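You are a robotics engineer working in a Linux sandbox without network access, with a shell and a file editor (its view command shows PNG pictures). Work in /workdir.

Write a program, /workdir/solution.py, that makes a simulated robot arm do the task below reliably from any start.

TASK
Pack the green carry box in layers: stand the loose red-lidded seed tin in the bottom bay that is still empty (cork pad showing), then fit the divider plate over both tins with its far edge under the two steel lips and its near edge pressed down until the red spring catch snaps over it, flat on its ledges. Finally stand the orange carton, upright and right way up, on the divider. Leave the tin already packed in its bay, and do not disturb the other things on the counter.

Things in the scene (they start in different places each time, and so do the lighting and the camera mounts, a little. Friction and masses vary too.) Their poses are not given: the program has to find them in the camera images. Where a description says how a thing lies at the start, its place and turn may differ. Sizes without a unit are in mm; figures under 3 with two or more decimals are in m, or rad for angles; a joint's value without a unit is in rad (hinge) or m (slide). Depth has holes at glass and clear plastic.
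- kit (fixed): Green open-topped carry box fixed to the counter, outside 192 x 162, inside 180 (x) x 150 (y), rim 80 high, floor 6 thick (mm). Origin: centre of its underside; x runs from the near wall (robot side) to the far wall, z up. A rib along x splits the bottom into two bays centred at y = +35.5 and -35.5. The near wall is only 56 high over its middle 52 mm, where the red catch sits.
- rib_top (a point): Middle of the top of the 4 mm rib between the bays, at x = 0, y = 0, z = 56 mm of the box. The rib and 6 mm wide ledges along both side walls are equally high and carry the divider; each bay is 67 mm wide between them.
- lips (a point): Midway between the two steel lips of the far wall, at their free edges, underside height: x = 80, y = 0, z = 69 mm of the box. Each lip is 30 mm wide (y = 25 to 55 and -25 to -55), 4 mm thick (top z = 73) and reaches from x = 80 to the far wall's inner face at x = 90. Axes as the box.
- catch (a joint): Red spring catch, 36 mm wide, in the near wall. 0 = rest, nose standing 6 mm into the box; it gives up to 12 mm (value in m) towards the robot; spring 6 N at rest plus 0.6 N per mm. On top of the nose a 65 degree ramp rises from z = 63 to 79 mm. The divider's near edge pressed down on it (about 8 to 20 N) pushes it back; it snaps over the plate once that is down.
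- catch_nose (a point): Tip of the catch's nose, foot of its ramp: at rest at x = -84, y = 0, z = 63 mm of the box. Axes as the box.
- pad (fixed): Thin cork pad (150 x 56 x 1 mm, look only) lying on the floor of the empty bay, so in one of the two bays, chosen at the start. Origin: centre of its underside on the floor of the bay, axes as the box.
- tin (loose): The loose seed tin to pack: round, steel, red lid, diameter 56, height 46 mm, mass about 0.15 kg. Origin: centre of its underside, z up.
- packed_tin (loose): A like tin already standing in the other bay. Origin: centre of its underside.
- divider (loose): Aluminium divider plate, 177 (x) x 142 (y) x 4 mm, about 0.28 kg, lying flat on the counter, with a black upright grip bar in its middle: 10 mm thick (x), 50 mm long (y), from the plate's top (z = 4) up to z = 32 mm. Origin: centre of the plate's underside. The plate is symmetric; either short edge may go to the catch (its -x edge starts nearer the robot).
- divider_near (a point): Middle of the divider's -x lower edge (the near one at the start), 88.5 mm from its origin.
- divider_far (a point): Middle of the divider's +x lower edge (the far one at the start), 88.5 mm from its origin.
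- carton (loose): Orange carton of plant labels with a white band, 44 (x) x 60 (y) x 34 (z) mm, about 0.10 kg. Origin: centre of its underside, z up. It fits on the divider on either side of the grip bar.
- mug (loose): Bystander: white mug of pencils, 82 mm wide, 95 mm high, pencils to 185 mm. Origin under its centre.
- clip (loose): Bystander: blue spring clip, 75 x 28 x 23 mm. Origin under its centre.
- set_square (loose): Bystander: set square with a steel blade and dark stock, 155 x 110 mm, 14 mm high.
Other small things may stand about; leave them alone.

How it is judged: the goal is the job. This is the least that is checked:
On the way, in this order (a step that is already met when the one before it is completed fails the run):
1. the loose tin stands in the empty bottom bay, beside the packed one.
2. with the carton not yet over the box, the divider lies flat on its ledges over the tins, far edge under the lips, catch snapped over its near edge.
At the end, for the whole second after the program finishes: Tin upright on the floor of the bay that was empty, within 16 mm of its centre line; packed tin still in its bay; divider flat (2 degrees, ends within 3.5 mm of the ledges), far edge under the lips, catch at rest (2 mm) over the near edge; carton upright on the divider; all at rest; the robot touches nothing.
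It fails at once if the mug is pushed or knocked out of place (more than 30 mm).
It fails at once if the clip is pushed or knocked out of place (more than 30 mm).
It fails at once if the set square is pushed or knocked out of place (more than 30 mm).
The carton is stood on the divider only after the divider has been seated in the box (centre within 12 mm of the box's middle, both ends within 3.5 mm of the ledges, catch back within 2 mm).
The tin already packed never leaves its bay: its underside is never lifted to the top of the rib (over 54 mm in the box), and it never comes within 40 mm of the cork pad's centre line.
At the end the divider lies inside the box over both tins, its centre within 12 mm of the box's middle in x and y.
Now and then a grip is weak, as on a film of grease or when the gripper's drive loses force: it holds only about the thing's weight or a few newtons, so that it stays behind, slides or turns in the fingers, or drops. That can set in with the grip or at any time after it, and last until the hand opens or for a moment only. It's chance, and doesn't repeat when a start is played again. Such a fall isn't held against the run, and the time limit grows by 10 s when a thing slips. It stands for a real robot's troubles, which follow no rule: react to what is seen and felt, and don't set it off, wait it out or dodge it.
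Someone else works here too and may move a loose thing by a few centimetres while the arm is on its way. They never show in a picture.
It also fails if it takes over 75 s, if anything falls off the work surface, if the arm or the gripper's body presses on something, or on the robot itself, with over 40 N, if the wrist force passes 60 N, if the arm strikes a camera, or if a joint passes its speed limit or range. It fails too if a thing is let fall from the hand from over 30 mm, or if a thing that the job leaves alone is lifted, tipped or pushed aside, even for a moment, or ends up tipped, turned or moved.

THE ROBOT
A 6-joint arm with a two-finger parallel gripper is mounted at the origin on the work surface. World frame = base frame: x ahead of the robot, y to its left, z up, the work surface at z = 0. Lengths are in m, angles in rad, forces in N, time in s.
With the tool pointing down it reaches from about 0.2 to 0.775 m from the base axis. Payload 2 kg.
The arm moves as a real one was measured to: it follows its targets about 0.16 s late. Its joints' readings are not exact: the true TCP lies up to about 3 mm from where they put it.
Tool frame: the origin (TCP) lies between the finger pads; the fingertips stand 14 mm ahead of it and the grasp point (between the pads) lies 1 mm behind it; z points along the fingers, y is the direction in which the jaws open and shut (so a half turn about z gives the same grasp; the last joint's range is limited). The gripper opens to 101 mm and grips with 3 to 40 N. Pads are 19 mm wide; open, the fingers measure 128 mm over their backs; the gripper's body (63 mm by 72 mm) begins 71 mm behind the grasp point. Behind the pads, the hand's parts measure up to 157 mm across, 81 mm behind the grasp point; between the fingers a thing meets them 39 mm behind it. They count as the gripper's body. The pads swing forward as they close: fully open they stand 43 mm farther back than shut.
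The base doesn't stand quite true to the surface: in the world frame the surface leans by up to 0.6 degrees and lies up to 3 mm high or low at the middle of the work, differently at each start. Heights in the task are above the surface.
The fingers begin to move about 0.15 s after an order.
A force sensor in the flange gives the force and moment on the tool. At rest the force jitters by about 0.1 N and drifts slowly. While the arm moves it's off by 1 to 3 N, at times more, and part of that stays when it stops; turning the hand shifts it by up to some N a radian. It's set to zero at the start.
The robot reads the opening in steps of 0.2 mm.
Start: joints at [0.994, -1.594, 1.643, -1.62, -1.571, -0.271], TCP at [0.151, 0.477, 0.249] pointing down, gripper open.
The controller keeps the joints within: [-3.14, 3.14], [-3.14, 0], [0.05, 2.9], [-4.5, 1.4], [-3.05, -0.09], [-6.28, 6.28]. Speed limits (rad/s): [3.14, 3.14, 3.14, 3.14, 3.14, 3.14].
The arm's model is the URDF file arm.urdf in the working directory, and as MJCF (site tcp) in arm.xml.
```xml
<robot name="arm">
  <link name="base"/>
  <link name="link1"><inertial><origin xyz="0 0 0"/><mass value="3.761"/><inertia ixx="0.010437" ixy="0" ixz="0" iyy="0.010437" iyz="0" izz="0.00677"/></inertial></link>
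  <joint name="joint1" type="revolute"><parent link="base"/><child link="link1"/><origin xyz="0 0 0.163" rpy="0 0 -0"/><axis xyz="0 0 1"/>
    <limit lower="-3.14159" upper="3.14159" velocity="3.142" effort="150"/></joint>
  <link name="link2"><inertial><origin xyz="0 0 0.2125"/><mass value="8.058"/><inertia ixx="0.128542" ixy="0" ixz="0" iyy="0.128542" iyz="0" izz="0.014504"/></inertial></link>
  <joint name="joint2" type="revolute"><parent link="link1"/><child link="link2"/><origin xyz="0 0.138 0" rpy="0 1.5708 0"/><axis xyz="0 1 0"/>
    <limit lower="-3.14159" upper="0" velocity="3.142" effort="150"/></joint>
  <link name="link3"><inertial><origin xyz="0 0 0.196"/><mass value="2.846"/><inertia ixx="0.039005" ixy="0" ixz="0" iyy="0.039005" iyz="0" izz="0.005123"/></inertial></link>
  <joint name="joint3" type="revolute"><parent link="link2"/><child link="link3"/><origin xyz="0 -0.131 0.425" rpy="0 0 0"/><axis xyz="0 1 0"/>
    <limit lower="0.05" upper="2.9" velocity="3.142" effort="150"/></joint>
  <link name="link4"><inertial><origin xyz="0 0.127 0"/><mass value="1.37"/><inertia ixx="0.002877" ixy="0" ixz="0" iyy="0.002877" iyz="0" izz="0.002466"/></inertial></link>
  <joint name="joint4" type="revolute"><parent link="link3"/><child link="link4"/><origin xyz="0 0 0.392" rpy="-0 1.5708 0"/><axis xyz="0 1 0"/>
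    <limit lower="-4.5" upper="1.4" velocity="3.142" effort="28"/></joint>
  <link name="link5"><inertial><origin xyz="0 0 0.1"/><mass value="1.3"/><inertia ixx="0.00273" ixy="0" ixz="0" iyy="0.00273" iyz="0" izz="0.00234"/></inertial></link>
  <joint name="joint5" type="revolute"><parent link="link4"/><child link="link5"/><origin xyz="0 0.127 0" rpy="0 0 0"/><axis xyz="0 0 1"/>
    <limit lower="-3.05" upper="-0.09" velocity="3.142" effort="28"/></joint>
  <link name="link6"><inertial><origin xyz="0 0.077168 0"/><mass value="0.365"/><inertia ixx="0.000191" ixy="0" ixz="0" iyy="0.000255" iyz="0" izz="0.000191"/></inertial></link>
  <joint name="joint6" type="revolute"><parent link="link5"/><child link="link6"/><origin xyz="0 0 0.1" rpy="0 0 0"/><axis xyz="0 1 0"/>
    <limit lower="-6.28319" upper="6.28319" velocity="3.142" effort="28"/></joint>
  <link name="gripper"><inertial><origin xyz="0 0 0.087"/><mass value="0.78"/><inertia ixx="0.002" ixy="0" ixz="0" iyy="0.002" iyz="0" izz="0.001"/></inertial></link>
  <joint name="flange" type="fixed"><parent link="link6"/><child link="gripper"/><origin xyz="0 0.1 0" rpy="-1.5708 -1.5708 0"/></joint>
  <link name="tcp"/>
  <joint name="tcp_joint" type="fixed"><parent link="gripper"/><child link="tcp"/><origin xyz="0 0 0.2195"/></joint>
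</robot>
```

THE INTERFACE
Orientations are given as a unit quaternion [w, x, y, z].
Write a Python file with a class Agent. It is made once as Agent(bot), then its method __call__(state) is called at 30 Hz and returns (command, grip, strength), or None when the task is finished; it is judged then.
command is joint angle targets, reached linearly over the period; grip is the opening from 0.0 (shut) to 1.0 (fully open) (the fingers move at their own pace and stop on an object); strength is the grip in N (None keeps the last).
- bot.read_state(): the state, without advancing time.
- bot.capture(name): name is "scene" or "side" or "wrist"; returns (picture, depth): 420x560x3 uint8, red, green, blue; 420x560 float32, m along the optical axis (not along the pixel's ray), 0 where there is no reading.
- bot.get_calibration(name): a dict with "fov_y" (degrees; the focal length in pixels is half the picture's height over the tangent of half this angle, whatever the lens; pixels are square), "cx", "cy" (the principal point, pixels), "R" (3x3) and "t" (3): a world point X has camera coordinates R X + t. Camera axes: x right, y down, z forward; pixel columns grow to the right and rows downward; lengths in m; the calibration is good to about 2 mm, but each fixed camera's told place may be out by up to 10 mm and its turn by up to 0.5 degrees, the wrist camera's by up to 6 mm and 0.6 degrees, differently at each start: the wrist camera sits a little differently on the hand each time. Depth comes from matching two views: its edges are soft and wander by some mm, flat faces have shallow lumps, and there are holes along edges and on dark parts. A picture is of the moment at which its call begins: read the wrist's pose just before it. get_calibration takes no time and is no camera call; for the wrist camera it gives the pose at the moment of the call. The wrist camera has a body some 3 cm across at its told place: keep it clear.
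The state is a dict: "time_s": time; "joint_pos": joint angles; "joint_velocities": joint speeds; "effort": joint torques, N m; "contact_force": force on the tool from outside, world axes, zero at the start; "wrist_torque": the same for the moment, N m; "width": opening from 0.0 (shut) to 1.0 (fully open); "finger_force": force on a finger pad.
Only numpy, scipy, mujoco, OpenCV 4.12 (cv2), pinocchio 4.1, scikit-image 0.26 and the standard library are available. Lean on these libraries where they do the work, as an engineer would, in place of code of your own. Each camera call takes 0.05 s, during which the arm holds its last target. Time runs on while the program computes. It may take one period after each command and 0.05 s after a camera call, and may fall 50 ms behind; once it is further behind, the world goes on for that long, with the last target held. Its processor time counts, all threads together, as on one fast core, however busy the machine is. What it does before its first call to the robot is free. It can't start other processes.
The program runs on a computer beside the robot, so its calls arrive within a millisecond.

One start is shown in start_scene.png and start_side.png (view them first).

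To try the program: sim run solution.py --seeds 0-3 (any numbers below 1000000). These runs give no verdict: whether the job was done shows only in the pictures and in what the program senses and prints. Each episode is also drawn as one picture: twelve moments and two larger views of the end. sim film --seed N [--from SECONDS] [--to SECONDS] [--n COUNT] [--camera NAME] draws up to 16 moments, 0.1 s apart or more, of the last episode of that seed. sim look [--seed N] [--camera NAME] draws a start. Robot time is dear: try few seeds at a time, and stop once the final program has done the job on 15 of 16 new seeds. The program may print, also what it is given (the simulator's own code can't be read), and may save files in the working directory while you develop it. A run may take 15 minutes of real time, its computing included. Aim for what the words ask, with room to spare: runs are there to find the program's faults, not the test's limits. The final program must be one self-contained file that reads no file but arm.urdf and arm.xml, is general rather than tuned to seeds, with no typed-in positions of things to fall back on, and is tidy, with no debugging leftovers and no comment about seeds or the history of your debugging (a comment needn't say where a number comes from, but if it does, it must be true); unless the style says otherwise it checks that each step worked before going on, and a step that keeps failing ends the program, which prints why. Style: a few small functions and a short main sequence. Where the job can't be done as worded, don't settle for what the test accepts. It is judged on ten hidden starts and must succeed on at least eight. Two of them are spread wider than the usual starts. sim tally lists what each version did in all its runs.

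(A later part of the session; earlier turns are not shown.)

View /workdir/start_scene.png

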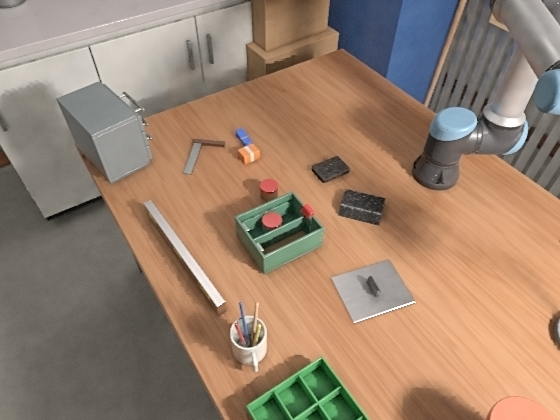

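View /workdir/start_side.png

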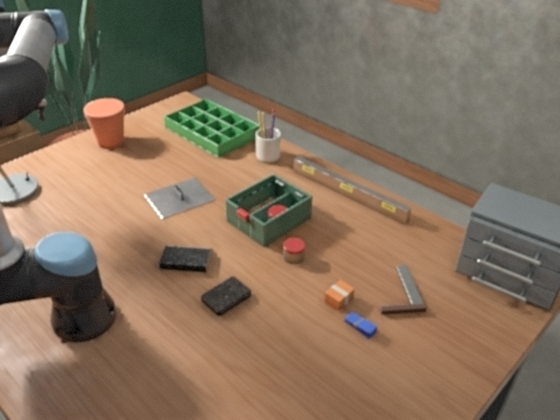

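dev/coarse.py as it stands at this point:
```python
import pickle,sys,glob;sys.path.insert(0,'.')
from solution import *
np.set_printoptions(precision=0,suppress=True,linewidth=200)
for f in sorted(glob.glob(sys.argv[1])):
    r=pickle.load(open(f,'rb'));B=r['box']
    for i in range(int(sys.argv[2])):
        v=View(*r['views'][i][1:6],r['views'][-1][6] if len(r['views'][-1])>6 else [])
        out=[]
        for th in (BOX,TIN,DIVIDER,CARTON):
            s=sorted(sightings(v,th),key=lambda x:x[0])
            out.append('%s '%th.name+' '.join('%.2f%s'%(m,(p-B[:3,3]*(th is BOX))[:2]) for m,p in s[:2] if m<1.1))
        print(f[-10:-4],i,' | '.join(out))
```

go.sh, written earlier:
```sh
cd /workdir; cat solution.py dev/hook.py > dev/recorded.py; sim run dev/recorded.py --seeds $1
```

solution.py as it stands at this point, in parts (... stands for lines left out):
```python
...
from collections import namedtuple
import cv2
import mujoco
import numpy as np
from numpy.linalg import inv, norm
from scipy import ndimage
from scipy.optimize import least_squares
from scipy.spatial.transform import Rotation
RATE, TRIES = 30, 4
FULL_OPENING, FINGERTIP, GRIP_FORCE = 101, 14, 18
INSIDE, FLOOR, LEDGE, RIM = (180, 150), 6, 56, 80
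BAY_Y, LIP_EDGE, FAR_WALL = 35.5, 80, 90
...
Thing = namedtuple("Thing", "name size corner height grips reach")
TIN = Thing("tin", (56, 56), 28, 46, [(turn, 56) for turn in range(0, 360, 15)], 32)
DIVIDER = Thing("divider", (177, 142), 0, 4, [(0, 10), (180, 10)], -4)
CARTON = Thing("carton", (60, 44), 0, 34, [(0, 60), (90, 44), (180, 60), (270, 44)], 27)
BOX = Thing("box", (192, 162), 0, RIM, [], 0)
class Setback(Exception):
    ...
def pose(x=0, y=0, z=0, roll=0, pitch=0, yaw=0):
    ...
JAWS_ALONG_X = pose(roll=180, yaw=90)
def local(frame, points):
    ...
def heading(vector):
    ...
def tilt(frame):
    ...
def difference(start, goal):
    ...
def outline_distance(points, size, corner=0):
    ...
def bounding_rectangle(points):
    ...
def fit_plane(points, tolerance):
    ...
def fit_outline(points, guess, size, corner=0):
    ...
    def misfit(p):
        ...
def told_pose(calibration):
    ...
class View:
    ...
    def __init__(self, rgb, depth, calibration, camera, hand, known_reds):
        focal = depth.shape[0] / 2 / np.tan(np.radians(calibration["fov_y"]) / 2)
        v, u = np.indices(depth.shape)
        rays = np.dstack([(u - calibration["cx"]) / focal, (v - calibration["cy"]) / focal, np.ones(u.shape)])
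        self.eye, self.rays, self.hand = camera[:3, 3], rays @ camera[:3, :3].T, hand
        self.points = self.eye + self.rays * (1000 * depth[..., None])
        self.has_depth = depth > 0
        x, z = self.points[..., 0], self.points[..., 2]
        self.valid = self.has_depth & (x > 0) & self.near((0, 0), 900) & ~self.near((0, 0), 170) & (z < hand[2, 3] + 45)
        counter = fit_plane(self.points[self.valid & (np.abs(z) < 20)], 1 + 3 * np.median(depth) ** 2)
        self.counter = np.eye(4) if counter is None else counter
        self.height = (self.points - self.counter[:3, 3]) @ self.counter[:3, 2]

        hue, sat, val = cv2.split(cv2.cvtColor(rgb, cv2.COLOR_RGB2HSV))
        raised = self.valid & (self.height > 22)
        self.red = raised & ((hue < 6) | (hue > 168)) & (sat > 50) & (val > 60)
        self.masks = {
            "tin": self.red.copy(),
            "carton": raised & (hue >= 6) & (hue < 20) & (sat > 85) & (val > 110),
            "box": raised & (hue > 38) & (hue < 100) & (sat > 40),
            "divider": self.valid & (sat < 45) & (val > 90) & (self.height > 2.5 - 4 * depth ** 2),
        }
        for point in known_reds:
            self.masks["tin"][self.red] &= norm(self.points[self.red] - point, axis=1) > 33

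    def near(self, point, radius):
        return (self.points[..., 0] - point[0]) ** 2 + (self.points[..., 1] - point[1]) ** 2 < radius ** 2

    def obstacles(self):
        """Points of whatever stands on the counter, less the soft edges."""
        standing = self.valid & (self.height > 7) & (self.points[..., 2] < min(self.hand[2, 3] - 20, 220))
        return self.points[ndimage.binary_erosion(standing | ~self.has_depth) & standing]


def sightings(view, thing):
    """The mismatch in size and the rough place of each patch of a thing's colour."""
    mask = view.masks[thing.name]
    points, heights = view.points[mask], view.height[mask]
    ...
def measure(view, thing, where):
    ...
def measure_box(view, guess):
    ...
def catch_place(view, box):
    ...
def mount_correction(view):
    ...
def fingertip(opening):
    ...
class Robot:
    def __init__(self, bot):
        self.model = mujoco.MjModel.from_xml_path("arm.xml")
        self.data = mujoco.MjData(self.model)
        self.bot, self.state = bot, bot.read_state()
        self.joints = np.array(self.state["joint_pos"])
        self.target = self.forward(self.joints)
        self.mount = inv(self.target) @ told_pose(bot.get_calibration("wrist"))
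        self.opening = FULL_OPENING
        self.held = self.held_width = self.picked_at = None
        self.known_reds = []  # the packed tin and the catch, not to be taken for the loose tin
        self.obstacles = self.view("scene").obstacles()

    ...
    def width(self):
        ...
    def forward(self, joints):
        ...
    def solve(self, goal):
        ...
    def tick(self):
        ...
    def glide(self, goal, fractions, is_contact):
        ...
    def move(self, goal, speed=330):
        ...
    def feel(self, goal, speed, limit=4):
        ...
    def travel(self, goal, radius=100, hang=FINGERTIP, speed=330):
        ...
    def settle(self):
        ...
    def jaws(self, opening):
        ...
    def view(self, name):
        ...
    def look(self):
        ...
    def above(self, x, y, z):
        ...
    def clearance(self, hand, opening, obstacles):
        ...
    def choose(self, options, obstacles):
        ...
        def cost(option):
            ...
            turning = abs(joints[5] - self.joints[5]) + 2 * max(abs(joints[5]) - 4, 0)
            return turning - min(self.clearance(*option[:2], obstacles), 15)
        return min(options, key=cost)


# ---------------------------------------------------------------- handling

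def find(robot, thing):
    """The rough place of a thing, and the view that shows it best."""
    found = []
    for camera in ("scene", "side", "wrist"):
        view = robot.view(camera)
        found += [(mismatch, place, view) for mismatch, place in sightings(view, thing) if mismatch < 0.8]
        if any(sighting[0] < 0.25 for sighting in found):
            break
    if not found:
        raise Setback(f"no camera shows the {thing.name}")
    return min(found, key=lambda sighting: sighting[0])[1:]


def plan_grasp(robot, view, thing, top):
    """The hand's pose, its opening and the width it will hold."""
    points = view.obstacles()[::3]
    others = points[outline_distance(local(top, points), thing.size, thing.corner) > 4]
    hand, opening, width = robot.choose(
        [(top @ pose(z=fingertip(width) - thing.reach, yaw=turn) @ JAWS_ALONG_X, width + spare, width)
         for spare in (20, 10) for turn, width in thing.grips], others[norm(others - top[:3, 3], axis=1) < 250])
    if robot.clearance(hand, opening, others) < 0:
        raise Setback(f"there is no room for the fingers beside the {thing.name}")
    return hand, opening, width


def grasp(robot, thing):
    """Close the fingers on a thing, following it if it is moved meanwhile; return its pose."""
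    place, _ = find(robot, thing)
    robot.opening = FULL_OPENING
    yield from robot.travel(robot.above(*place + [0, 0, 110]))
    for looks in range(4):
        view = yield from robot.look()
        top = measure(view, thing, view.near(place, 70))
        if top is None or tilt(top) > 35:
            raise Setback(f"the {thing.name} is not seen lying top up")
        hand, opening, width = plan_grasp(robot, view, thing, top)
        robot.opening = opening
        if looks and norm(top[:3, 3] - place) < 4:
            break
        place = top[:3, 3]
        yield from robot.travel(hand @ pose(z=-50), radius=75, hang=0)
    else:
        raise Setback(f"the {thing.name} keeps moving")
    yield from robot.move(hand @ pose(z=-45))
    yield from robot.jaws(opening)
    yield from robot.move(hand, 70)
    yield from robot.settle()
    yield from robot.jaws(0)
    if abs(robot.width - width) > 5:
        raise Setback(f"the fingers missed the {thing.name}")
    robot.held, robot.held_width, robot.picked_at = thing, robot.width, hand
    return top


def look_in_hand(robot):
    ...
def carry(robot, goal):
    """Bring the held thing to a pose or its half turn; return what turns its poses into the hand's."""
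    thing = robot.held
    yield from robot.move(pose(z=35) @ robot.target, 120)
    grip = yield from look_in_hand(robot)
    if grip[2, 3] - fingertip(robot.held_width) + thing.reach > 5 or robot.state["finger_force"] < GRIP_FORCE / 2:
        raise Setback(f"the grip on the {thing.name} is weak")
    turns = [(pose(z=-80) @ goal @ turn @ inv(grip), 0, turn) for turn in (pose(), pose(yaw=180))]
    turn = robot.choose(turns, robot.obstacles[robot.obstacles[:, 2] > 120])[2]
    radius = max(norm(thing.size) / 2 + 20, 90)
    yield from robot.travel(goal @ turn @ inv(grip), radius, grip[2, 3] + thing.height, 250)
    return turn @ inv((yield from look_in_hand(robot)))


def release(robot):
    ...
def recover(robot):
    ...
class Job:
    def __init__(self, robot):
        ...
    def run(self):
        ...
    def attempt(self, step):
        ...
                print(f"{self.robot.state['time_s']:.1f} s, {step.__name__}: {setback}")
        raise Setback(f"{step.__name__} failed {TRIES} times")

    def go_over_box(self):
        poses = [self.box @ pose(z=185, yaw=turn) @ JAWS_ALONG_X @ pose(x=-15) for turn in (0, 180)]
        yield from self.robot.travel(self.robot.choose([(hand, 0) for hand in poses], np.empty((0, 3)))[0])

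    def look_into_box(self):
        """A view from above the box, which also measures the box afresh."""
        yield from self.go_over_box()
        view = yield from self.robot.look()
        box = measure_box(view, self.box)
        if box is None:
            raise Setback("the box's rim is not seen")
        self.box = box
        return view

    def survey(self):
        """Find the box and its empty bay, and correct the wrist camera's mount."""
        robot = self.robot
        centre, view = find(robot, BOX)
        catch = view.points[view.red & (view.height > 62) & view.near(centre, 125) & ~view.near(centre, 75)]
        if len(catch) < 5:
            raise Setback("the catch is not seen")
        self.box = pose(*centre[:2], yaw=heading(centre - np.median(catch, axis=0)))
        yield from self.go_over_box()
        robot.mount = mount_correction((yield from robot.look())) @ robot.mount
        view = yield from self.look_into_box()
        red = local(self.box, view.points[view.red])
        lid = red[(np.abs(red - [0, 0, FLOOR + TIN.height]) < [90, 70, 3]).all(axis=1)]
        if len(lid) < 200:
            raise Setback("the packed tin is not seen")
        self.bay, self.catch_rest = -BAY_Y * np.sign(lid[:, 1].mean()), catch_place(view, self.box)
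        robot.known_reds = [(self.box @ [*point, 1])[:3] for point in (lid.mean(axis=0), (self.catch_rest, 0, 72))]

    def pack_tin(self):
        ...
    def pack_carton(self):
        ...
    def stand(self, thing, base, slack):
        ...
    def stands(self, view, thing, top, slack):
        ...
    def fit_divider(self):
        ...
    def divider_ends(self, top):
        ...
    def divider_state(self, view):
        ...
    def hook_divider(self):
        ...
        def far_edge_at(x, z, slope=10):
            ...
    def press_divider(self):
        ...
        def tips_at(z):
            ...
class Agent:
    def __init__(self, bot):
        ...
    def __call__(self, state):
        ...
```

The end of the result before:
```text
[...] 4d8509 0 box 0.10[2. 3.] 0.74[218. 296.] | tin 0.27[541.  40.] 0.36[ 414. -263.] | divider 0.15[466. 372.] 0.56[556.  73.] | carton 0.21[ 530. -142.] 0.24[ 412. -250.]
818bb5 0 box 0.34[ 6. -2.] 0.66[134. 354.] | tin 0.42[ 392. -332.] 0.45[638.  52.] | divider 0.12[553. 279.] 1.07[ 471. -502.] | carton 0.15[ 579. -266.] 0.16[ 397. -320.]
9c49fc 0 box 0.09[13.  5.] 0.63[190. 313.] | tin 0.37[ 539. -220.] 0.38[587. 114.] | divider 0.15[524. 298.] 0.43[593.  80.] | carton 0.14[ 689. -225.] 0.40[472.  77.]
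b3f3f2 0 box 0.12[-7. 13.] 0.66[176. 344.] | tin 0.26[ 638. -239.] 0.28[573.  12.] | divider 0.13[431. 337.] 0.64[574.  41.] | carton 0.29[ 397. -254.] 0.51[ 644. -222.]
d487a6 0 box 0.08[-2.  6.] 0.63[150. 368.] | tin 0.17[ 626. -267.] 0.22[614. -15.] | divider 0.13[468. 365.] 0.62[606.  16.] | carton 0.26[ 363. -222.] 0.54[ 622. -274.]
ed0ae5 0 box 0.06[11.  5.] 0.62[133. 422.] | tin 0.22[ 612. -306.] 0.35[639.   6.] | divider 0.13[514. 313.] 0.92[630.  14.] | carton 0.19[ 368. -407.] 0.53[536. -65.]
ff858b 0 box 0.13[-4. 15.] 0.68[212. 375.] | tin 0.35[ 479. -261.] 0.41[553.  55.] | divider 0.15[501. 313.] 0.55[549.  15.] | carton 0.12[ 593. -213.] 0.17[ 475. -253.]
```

```bash
cd /workdir && bash dev/go.sh 17,22,29,30,24,27 2>&1; python dev/coarse.py 'dev/rec_*' 2
```

```text
seed 17: ran (46.43 s, 3.0 s of it while the program computed)
  peaks (forces smoothed over 0.04 s; joint_speed as a share of its limit): {'wrist_N': 8.86, 'joint_speed': 0.7}
  printed:
    6.0 clearance tin 14.0 opening 76
    7.1 clearance tin 0.1 opening 76
    28.9 hooked [-86.5  -0.6  68.4] [90.  -0.6 55.9] catch 0.1
    34.5 seated [-86.3  -0.7  56. ] [90.7 -1.2 56.1] catch 0.3
    Packed: tin in its bay, divider seated, carton on top.
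    rec bcc5f7
seed 22: stopped at 50.62 s: the program stopped with an error, or used up its computing time (50.62 s, 2.2 s of it while the program computed)
  peaks (forces smoothed over 0.04 s; joint_speed as a share of its limit): {'wrist_N': 5.9, 'joint_speed': 0.7}
  printed:
    Traceback (most recent call last):
      File "/workdir/dev/recorded.py", line 699, in _c
        pickle.dump(_rec, open('/workdir/dev/rec_%s.pkl' % tag, 'wb'))
        ~~~~~~~~~~~^^^^^^^^^^^^^^^^^^^^^^^^^^^^^^^^^^^^^^^^^^^^^^^^^^^
    OSError: [Errno 27] File too large
    1.5 s, survey: the catch is not seen
    2.4 s, survey: the catch is not seen
    8.3 clearance tin 13.4 opening 76
    20.8 s, fit_divider: the divider slipped out of the fingers
    34.4 hooked [-86.9  -0.8  68.4] [89.6 -1.3 55.5] catch -0.1
    39.9 seated [-86.3  -1.1  55.9] [90.7 -1.4 55.7] catch 0.3
    Packed: tin in its bay, divider seated, carton on top.
    rec 9a2a92
seed 29: ran (48.54 s, 2.66 s of it while the program computed)
  peaks (forces smoothed over 0.04 s; joint_speed as a share of its limit): {'wrist_N': 5.84, 'joint_speed': 0.7}
  printed:
    6.0 clearance tin 9.8 opening 76
    7.0 s, pack_tin: there is no room for the fingers beside the tin
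    9.4 clearance tin 13.8 opening 76
    10.5 clearance tin 10.1 opening 76
    31.7 hooked [-87.   -0.3  68.5] [89.5 -0.  56. ] catch -0.0
    37.3 seated [-86.4   0.1  56.1] [90.6  0.1 55.8] catch -0.1
    Packed: tin in its bay, divider seated, carton on top.
    rec 1536de
seed 30: ran (44.89 s, 2.48 s of it while the program computed)
  peaks (forces smoothed over 0.04 s; joint_speed as a share of its limit): {'wrist_N': 10.17, 'joint_speed': 0.71}
  printed:
    6.5 clearance tin 9.4 opening 76
    27.6 hooked [-87.2   0.4  67.8] [89.4  0.7 55.8] catch -0.0
    33.2 seated [-86.8   0.8  55.7] [90.2  0.7 55.9] catch -0.2
    Packed: tin in its bay, divider seated, carton on top.
    rec 86bf8f
seed 24: ran (43.33 s, 1.1 s of it while the program computed)
  peaks (forces smoothed over 0.04 s; joint_speed as a share of its limit): {'wrist_N': 6.97, 'joint_speed': 0.71}; upsets: ['tin was moved 35 mm at 3.8 s']
  printed:
    4.6 clearance tin 13.1 opening 66
    5.5 clearance tin 13.7 opening 76
    26.1 hooked [-86.9  -1.1  68.7] [89.7 -1.1 55.7] catch -0.2
    31.7 seated [-86.5  -1.3  56. ] [90.5 -1.2 56.1] catch -0.5
    Packed: tin in its bay, divider seated, carton on top.
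    rec 3bf041
seed 27: ran (43.39 s, 0.74 s of it while the program computed)
  peaks (forces smoothed over 0.04 s; joint_speed as a share of its limit): {'wrist_N': 8.02, 'joint_speed': 0.7}; upsets: ['tin was moved 32 mm at 3.1 s']
  printed:
    3.9 clearance tin 9.2 opening 76
    5.0 clearance tin 9.3 opening 76
    25.3 hooked [-87.1  -0.4  68.6] [89.4  0.7 56. ] catch -0.2
    30.9 seated [-86.9   0.5  56. ] [90.1  0.1 56.1] catch -0.0
    32.7 clearance carton 11.8 opening 64
    Packed: tin in its bay, divider seated, carton on top.
    rec 717650
seed 17 drawn, picture: /workdir/pics/film_17_17.png
seed 22 drawn, picture: /workdir/pics/film_17_22.png
seed 24 drawn, picture: /workdir/pics/film_17_24.png
seed 27 drawn, picture: /workdir/pics/film_17_27.png
seed 29 drawn, picture: /workdir/pics/film_17_29.png
seed 30 drawn, picture: /workdir/pics/film_17_30.png
6 run
1536de 0 box 0.13[11. -2.] 0.62[153. 455.] | tin 0.24[ 516. -231.] 0.88[ 644. -121.] | divider 0.16[415. 345.] 0.58[636. -90.] | carton 0.10[ 639. -237.] 0.70[753. 185.]
1536de 1 box 0.84[131. 502.] | tin 0.27[ 514. -215.] 0.76[631. -84.] | divider 0.09[403. 360.] 0.62[130. 624.] | carton 0.14[ 633. -220.] 0.44[ 515. -221.]
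3bf041 0 box 0.40[9. 6.] 0.66[143. 434.] | tin 0.31[ 657. -255.] 0.78[653. -74.] | divider 0.13[454. 254.] 0.64[635. -53.] | carton 0.19[ 530. -292.] 0.26[ 654. -248.]
3bf041 1 box 0.09[ 5. -4.] 0.74[138. 469.] | tin 0.30[ 655. -256.] | divider 0.10[449. 250.] 0.69[133. 610.] | carton 0.14[ 531. -295.] 0.69[ 663. -250.]
717650 0 box 0.38[10. 13.] 0.72[182. 284.] | tin 0.31[ 550. -179.] 0.72[608.  85.] | divider 0.12[530. 364.] 0.62[594. 107.] | carton 0.30[ 475. -287.] 0.37[ 557. -162.]
717650 1 box 0.14[ 1. -3.] 0.93[136. 309.] | tin 0.30[ 548. -184.] | divider 0.15[520. 352.] 0.57[135. 622.] | carton 0.23[ 472. -294.] 0.68[ 556. -181.]
86bf8f 0 box 0.07[7. 6.] 0.74[229. 363.] | tin 0.35[ 562. -386.] | divider 0.16[507. 271.] | carton 0.12[ 559. -375.] 0.16[ 517. -134.]
86bf8f 1 box 0.66[43. 55.] 0.71[220. 406.] | tin 0.33[ 571. -380.] | divider 0.09[505. 266.] 0.75[135. 612.] | carton 0.49[ 572. -375.] 0.99[104. 648.]
Traceback (most recent call last):
  File "/workdir/dev/coarse.py", line 5, in <module>
    r=pickle.load(open(f,'rb'));B=r['box']
_pickle.UnpicklingError: pickle data was truncated
```

```bash
cd /workdir && rm dev/rec_9a2a92.pkl; ls -la dev/*.pkl; sim look --seed 22; sim look --seed 22 --camera side; cat > dev/cl.py <<'EOF'
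import pickle,sys,glob;sys.path.insert(0,'.')
from solution import *
ims=[]
for tag,ts in [('bcc5f7',(6.0,7.1)),('1536de',(6.0,7.0))]:
    r=pickle.load(open('dev/rec_%s.pkl'%tag,'rb'))
    for t in ts:
        vv=min(r['views'],key=lambda v:abs(v[0]-t));v=View(*vv[1:]);top=measure(v,TIN,v.valid)
        P=v.obstacles();P=P[P[:,2].argsort()];Q=P-top[:3,3]
        im=np.zeros((420,560,3),np.uint8);c=cv2.applyColorMap(np.clip(P[:,2]*255/100,0,255).astype(np.uint8),cv2.COLORMAP_TURBO)[:,0]
        for p,k in zip(Q,c): cv2.circle(im,(int(280-p[1]*2),int(210-p[0]*2)),1,k.tolist(),-1)
        ims.append(np.vstack([vv[1][...,::-1],im]))
cv2.imwrite('dev/a.png',np.hstack(ims))
EOF
python dev/cl.py; ls -t pics | head -3
```

View /workdir/dev/a.png

View /workdir/pics/film_17_22.png

```text
-rw-r--r-- 1 agent agent  4940797 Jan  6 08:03 dev/probe0.pkl
-rw-r--r-- 1 agent agent 29780882 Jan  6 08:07 dev/probe1.pkl
-rw-r--r-- 1 agent agent 57880866 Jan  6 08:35 dev/rec_1536de.pkl
-rw-r--r-- 1 agent agent 49627095 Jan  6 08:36 dev/rec_3bf041.pkl
-rw-r--r-- 1 agent agent 47982616 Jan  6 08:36 dev/rec_717650.pkl
-rw-r--r-- 1 agent agent 47981342 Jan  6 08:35 dev/rec_86bf8f.pkl
-rw-r--r-- 1 agent agent 49633659 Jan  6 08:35 dev/rec_bcc5f7.pkl
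picture: /workdir/pics/look_31.png
picture: /workdir/pics/look_32.png
look_32.png
look_31.png
film_17_30.png
```

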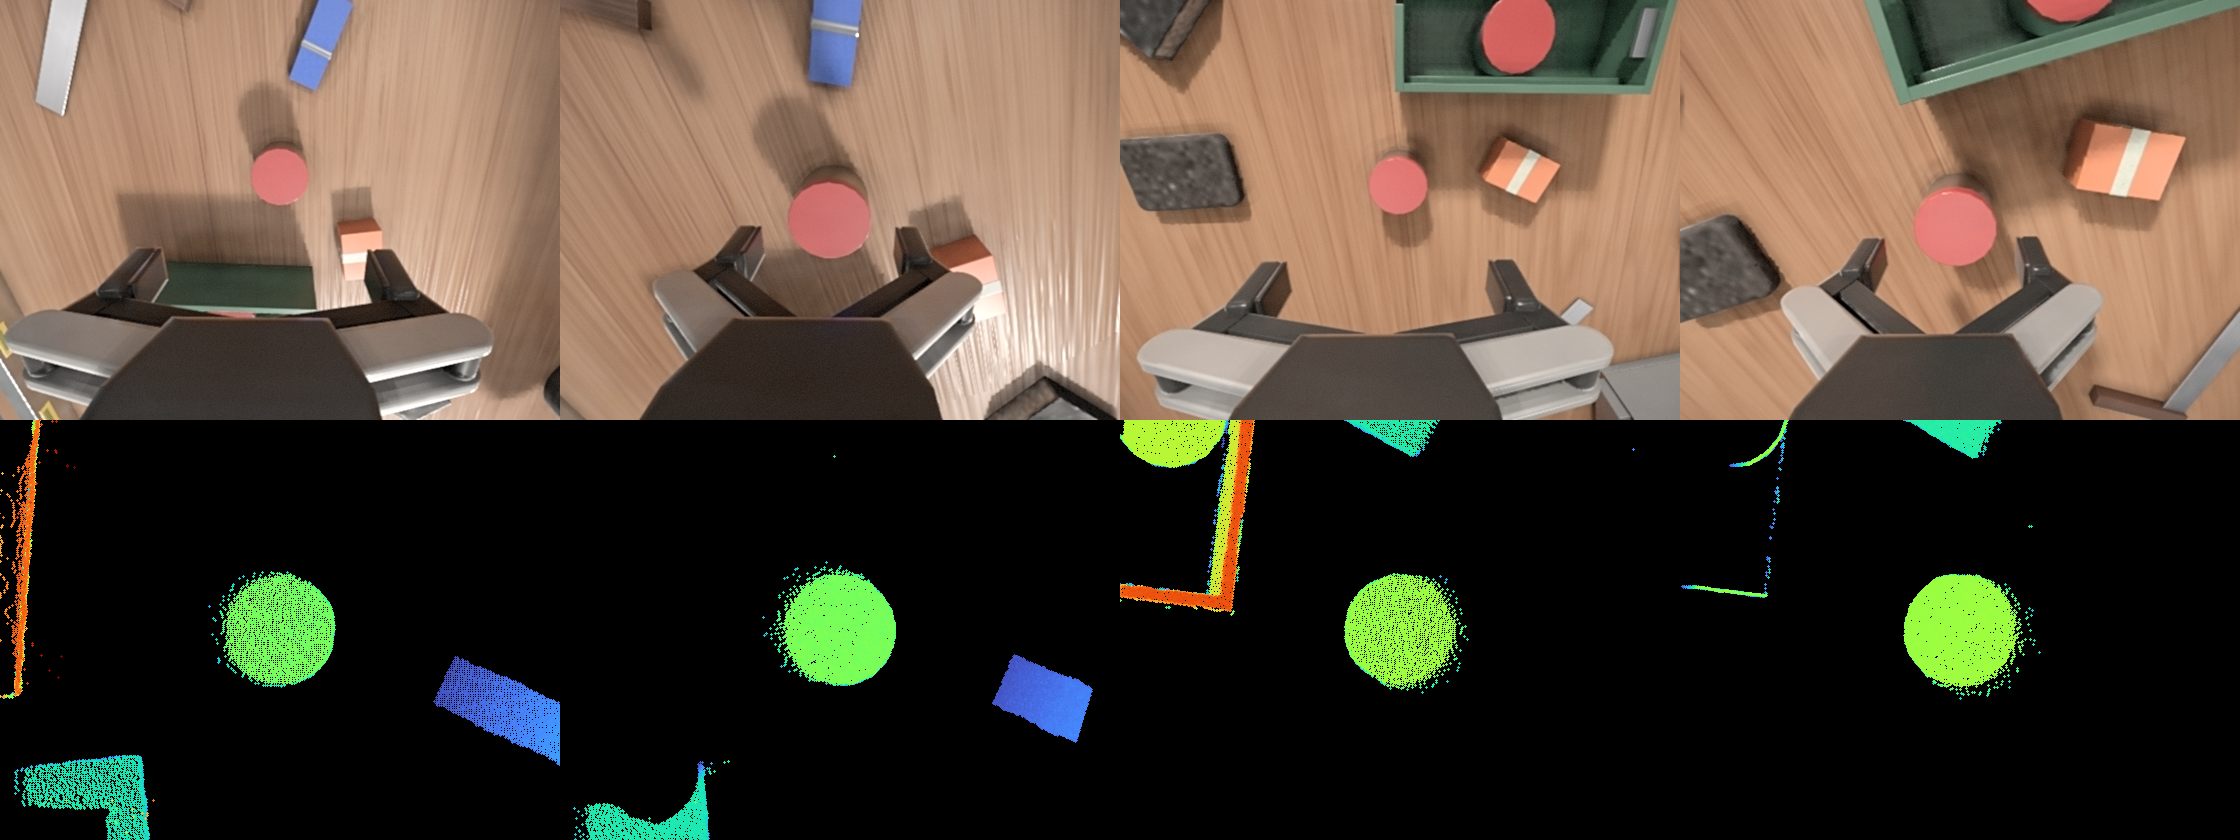

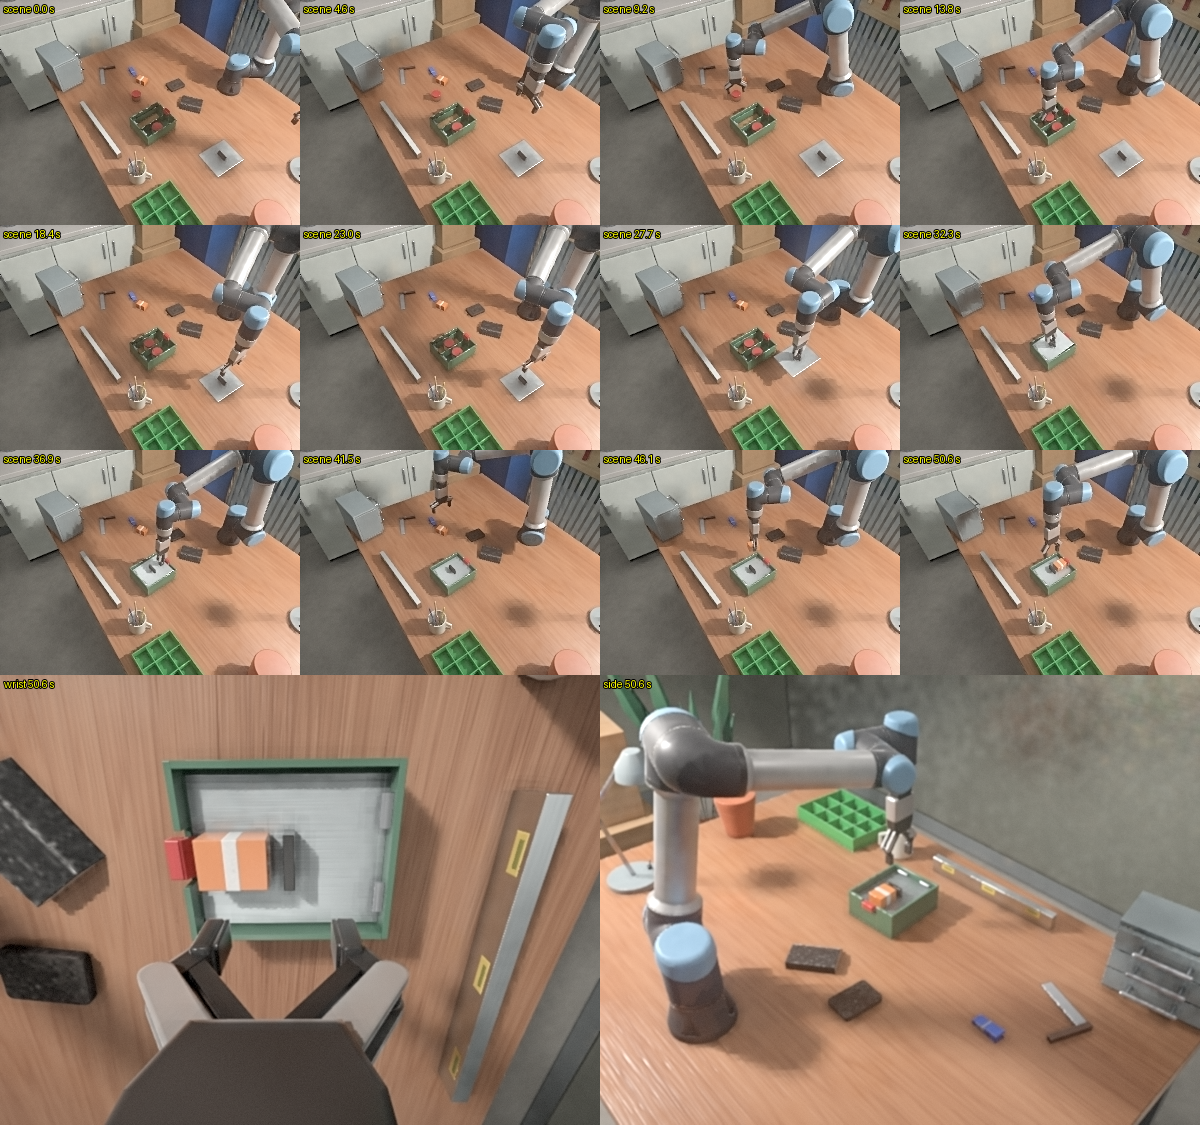

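```bash
cd /workdir && python - <<'EOF'
s=open('solution.py').read()
def rep(a,b):
    global s
    assert s.count(a)==1,(s.count(a),a)
    s=s.replace(a,b)
rep('''        self.has_depth = depth > 0
''','''        self.has_depth = depth > 0
        smooth = cv2.medianBlur(depth, 3)
        roughness = cv2.morphologyEx(smooth, cv2.MORPH_GRADIENT, np.ones((3, 3))) + np.abs(depth - smooth)
        self.solid = roughness < 0.015 * depth  # away from the soft edges
''')
rep('''            "tin": self.red.copy(),
            "carton": raised & (hue >= 6) & (hue < 20) & (sat > 85) & (val > 110),
''','''            "tin": self.red & self.solid,
            "carton": raised & self.solid & (hue > 4) & (hue < 20) & (sat > 55) & (val > 120),
''')
rep('''    def obstacles(self):
        """Points of whatever stands on the counter, less the soft edges."""
        standing = self.valid & (self.height > 7) & (self.points[..., 2] < min(self.hand[2, 3] - 20, 220))
        return self.points[ndimage.binary_erosion(standing | ~self.has_depth) & standing]
''','''    def standing(self):
        """Pixels of whatever stands on the counter, below the hand."""
        return self.valid & (self.height > 7) & (self.points[..., 2] < min(self.hand[2, 3] - 10, 220))
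''')
rep('''        self.obstacles = self.view("scene").obstacles()
''','''        scene = self.view("scene")
        self.obstacles = scene.points[ndimage.binary_erosion(scene.standing() | ~scene.has_depth) & scene.standing()]
        self.tall_obstacles = self.obstacles[self.obstacles[:, 2] > 120]
''')
rep("robot.choose(turns, robot.obstacles[robot.obstacles[:, 2] > 120])","robot.choose(turns, robot.tall_obstacles)")
rep("for hand in poses], np.empty((0, 3)))[0])","for hand in poses], self.robot.tall_obstacles)[0])")
rep(s[s.index('def plan_grasp'):s.index('    yield from robot.move(hand @ pose(z=-45))')],'''def plan_grasp(robot, thing, top, others):
    """The hand's pose, its opening and the width it will hold."""
    options = [(top @ pose(z=fingertip(width) - thing.reach, yaw=turn) @ JAWS_ALONG_X, width + spare, width)
               for spare in (20, 10) for turn, width in thing.grips]
    hand, opening, width = robot.choose(options, others)
    if robot.clearance(hand, opening, others) < 0:
        raise Setback(f"there is no room for the fingers beside the {thing.name}")
    return hand, opening, width


def look_at(robot, thing, place):
    view = yield from robot.look()
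    top = measure(view, thing, view.near(place, 70))
    if top is None or tilt(top) > 35:
        raise Setback(f"the {thing.name} is not seen lying top up")
    return top, view


def grasp(robot, thing):
    """Close the fingers on a thing, following it if it is moved meanwhile; return its pose."""
    place = find(robot, thing)
    robot.opening = FULL_OPENING
    yield from robot.travel(robot.above(*place + [0, 0, 110]))
    top, view = yield from look_at(robot, thing, place)
    points = view.points[view.standing() & view.solid & view.near(place, 170)][::4]
    others = np.r_[points[outline_distance(local(top, points), thing.size, thing.corner) > 4], robot.tall_obstacles]
    for _ in range(3):
        hand, robot.opening, _ = plan_grasp(robot, thing, top, others)
        yield from robot.travel(hand @ pose(z=-50), radius=75, hang=0)
        place = top[:3, 3]
        top, _ = yield from look_at(robot, thing, place)
        if norm(top[:3, 3] - place) < 4:
            break
    else:
        raise Setback(f"the {thing.name} keeps moving")
    hand, opening, width = plan_grasp(robot, thing, top, others)
''')
rep(s[s.index('def find('):s.index('def plan_grasp')],'''def find(robot, thing):
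    """The rough place of a thing, from the first camera that shows it well or else the best."""
    found = []
    for camera in ("scene", "side", "wrist"):
        found += sightings(robot.view(camera), thing)
        mismatch, place = min(found, key=lambda sighting: sighting[0], default=(np.inf, None))
        if mismatch < 0.25:
            break
    if mismatch > 0.8:
        raise Setback(f"no camera shows the {thing.name}")
    return place


''')
rep(s[s.index('        centre, view = find(robot, BOX)'):s.index('        red = local(self.box, view.points[view.red])')],'''        centre = find(robot, BOX)
        self.box = pose(*centre[:2], yaw=heading(centre))
        yield from self.go_over_box()
        robot.mount = mount_correction((yield from robot.look())) @ robot.mount
        self.remeasure_box(robot.view("wrist"))
        view = yield from self.look_into_box()
''')
rep('''        if len(lid) < 200:
            raise Setback("the packed tin is not seen")
        self.bay, self.catch_rest = -BAY_Y * np.sign(lid[:, 1].mean()), catch_place(view, self.box)
''','''        self.catch_rest = catch_place(view, self.box)
        if len(lid) < 200 or np.isnan(self.catch_rest):
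            raise Setback("the packed tin or the catch is not seen")
        self.bay = -BAY_Y * np.sign(lid[:, 1].mean())
''')
rep(s[s.index('    def look_into_box'):s.index('    def survey')],'''    def look_into_box(self):
        yield from self.go_over_box()
        view = yield from self.robot.look()
        self.remeasure_box(view)
        return view

    def remeasure_box(self, view):
        for turn in (0, -35, 35):
            box = measure_box(view, self.box @ pose(yaw=turn))
            if box is not None:
                self.box = box
                return
        raise Setback("the box's rim is not seen")

''')
open('solution.py','w').write(s)
s=open('dev/hook.py').read()
rep(s[s.index('def plan_grasp'):s.index('_ds = ')],'''def plan_grasp(robot, thing, top, p):
    r = _pg(robot, thing, top, p)
    c = robot.clearance(r[0], r[1], p)
    if c < 15: print('%.1f clearance %s %.1f opening %d' % (_now[0], thing.name, c, r[1]))
    return r
''')
rep("pickle.dump(_rec, open('/workdir/dev/rec_%s.pkl' % tag, 'wb'))","""views = _rec['views']
        for k in range(0, len(views), 30):
            pickle.dump(dict(_rec, views=views[k:k + 30]), open('/workdir/dev/rec_%s.pkl' % tag + ('.%d' % (k // 30) if k else ''), 'wb'))""")
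open('dev/hook.py','w').write(s)
EOF
python dev/coarse.py 'dev/old/rec_*' 1; python dev/coarse.py 'dev/rec_*' 2
cat > dev/basin.py <<'EOF'
import pickle,sys,glob,time;sys.path.insert(0,'.')
from solution import *
r=pickle.load(open('dev/rec_bcc5f7.pkl','rb'));B=r['box']
for vv in r['views'][2:8]:
    t=time.process_time();v=View(*vv[1:]);dt=time.process_time()-t
    if measure_box(v,B) is not None and vv[5][2,3]<200: break
print('view cpu',dt)
for a in range(-60,61,10):
    b=measure_box(v,B@pose(15,15,yaw=a));print(a,None if b is None else round(heading((inv(B)@b)[:3,0]),2),end=' | ')
EOF
python dev/basin.py
```

```text
02127a 0 box 0.11[ 9. -1.] 0.67[212. 314.] | tin 0.44[ 557. -387.] 0.45[579.  24.] | divider 0.12[468. 243.] 0.60[572.  53.] | carton 0.34[ 613. -169.] 0.89[ 565. -370.]
06ac9f 0 box 0.10[6. 3.] 0.74[251. 401.] | tin 0.51[518.   9.] 0.57[ 540. -306.] | divider 0.13[424. 427.] 0.42[548. -36.] | carton 0.27[ 647. -254.]
4d8509 0 box 0.10[2. 3.] 0.74[218. 296.] | tin 0.37[542.  40.] 0.55[ 420. -255.] | divider 0.15[466. 372.] 0.56[556.  73.] | carton 0.26[ 534. -137.]
818bb5 0 box 0.34[ 6. -2.] 0.66[134. 354.] | tin 0.43[ 397. -324.] 0.59[642.  52.] | divider 0.12[553. 279.] 1.07[ 471. -502.] | carton 0.19[ 581. -262.] 0.82[ 407. -310.]
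9c49fc 0 box 0.09[13.  5.] 0.63[190. 313.] | tin 0.56[ 539. -215.] 0.61[591. 116.] | divider 0.15[524. 298.] 0.43[593.  80.] | carton 0.34[ 690. -218.] 1.06[ 534. -198.]
b3f3f2 0 box 0.12[-7. 13.] 0.66[176. 344.] | tin 0.37[572.  13.] 0.47[ 643. -231.] | divider 0.13[431. 337.] 0.64[574.  41.] | carton 0.35[ 401. -249.] 1.01[ 647. -214.]
d487a6 0 box 0.08[-2.  6.] 0.63[150. 368.] | tin 0.35[618. -13.] 0.46[ 626. -262.] | divider 0.13[468. 365.] 0.62[606.  16.] | carton 0.23[ 367. -217.] 0.73[834.  47.]
ed0ae5 0 box 0.06[11.  5.] 0.62[133. 422.] | tin 0.48[641.   4.] 0.52[ 614. -297.] | divider 0.13[514. 313.] 0.92[630.  14.] | carton 0.30[ 371. -399.]
ff858b 0 box 0.13[-4. 15.] 0.68[212. 375.] | tin 0.55[556.  54.] 0.58[ 482. -248.] | divider 0.15[501. 313.] 0.55[549.  15.] | carton 0.28[ 597. -209.] 1.08[ 489. -235.]
1536de 0 box 0.13[11. -2.] 0.62[153. 455.] | tin 0.47[ 519. -228.] 0.92[ 642. -120.] | divider 0.16[415. 345.] 0.58[636. -90.] | carton 0.28[ 641. -233.]
1536de 1 box 0.84[131. 502.] | tin 0.43[ 507. -223.] | divider 0.09[403. 360.] 0.62[130. 624.] | carton 0.28[ 629. -224.] 0.94[ 493. -232.]
3bf041 0 box 0.40[9. 6.] 0.66[143. 434.] | tin 0.45[ 660. -245.] 1.02[651. -68.] | divider 0.13[454. 254.] 0.64[635. -53.] | carton 0.33[ 532. -289.] 0.92[ 666. -230.]
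3bf041 1 box 0.09[ 5. -4.] 0.74[138. 469.] | tin 0.50[ 648. -262.] | divider 0.10[449. 250.] 0.69[133. 610.] | carton 0.22[ 526. -300.] 1.09[ 631. -267.]
717650 0 box 0.38[10. 13.] 0.72[182. 284.] | tin 0.48[ 554. -170.] | divider 0.12[530. 364.] 0.62[594. 107.] | carton 0.22[ 480. -279.] 0.74[ 553. -155.]
717650 1 box 0.14[ 1. -3.] 0.93[136. 309.] | tin 0.45[ 541. -191.] | divider 0.15[520. 352.] 0.57[135. 622.] | carton 0.27[ 466. -299.] 0.71[ 534. -203.]
86bf8f 0 box 0.07[7. 6.] 0.74[229. 363.] | tin 0.47[ 565. -375.] | divider 0.16[507. 271.] | carton 0.33[ 519. -129.] 0.91[841.  41.]
86bf8f 1 box 0.66[43. 55.] 0.71[220. 406.] | tin 0.42[ 563. -385.] | divider 0.09[505. 266.] 0.75[135. 612.] | carton 0.69[ 508. -154.] 0.96[ 549. -396.]
bcc5f7 0 box 0.10[14.  6.] 0.79[245. 518.] | tin 0.54[ 472. -340.] 0.95[ 552. -173.] | divider 0.11[481. 326.] 0.71[ 535. -155.] | carton 0.30[ 384. -244.] 0.88[ 479. -328.]
bcc5f7 1 box 0.09[-2. -3.] 0.83[195. 560.] | tin 0.48[ 455. -353.] | divider 0.12[468. 321.] 0.48[121. 619.] | carton 0.26[ 367. -256.]
view cpu 0.11746334899999988
-60 None | -50 -0.45 | -40 -0.45 | -30 -0.45 | -20 -0.45 | -10 -0.45 | 0 -0.45 | 10 -0.45 | 20 -0.45 | 30 -0.45 | 40 None | 50 None | 60 None |
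```

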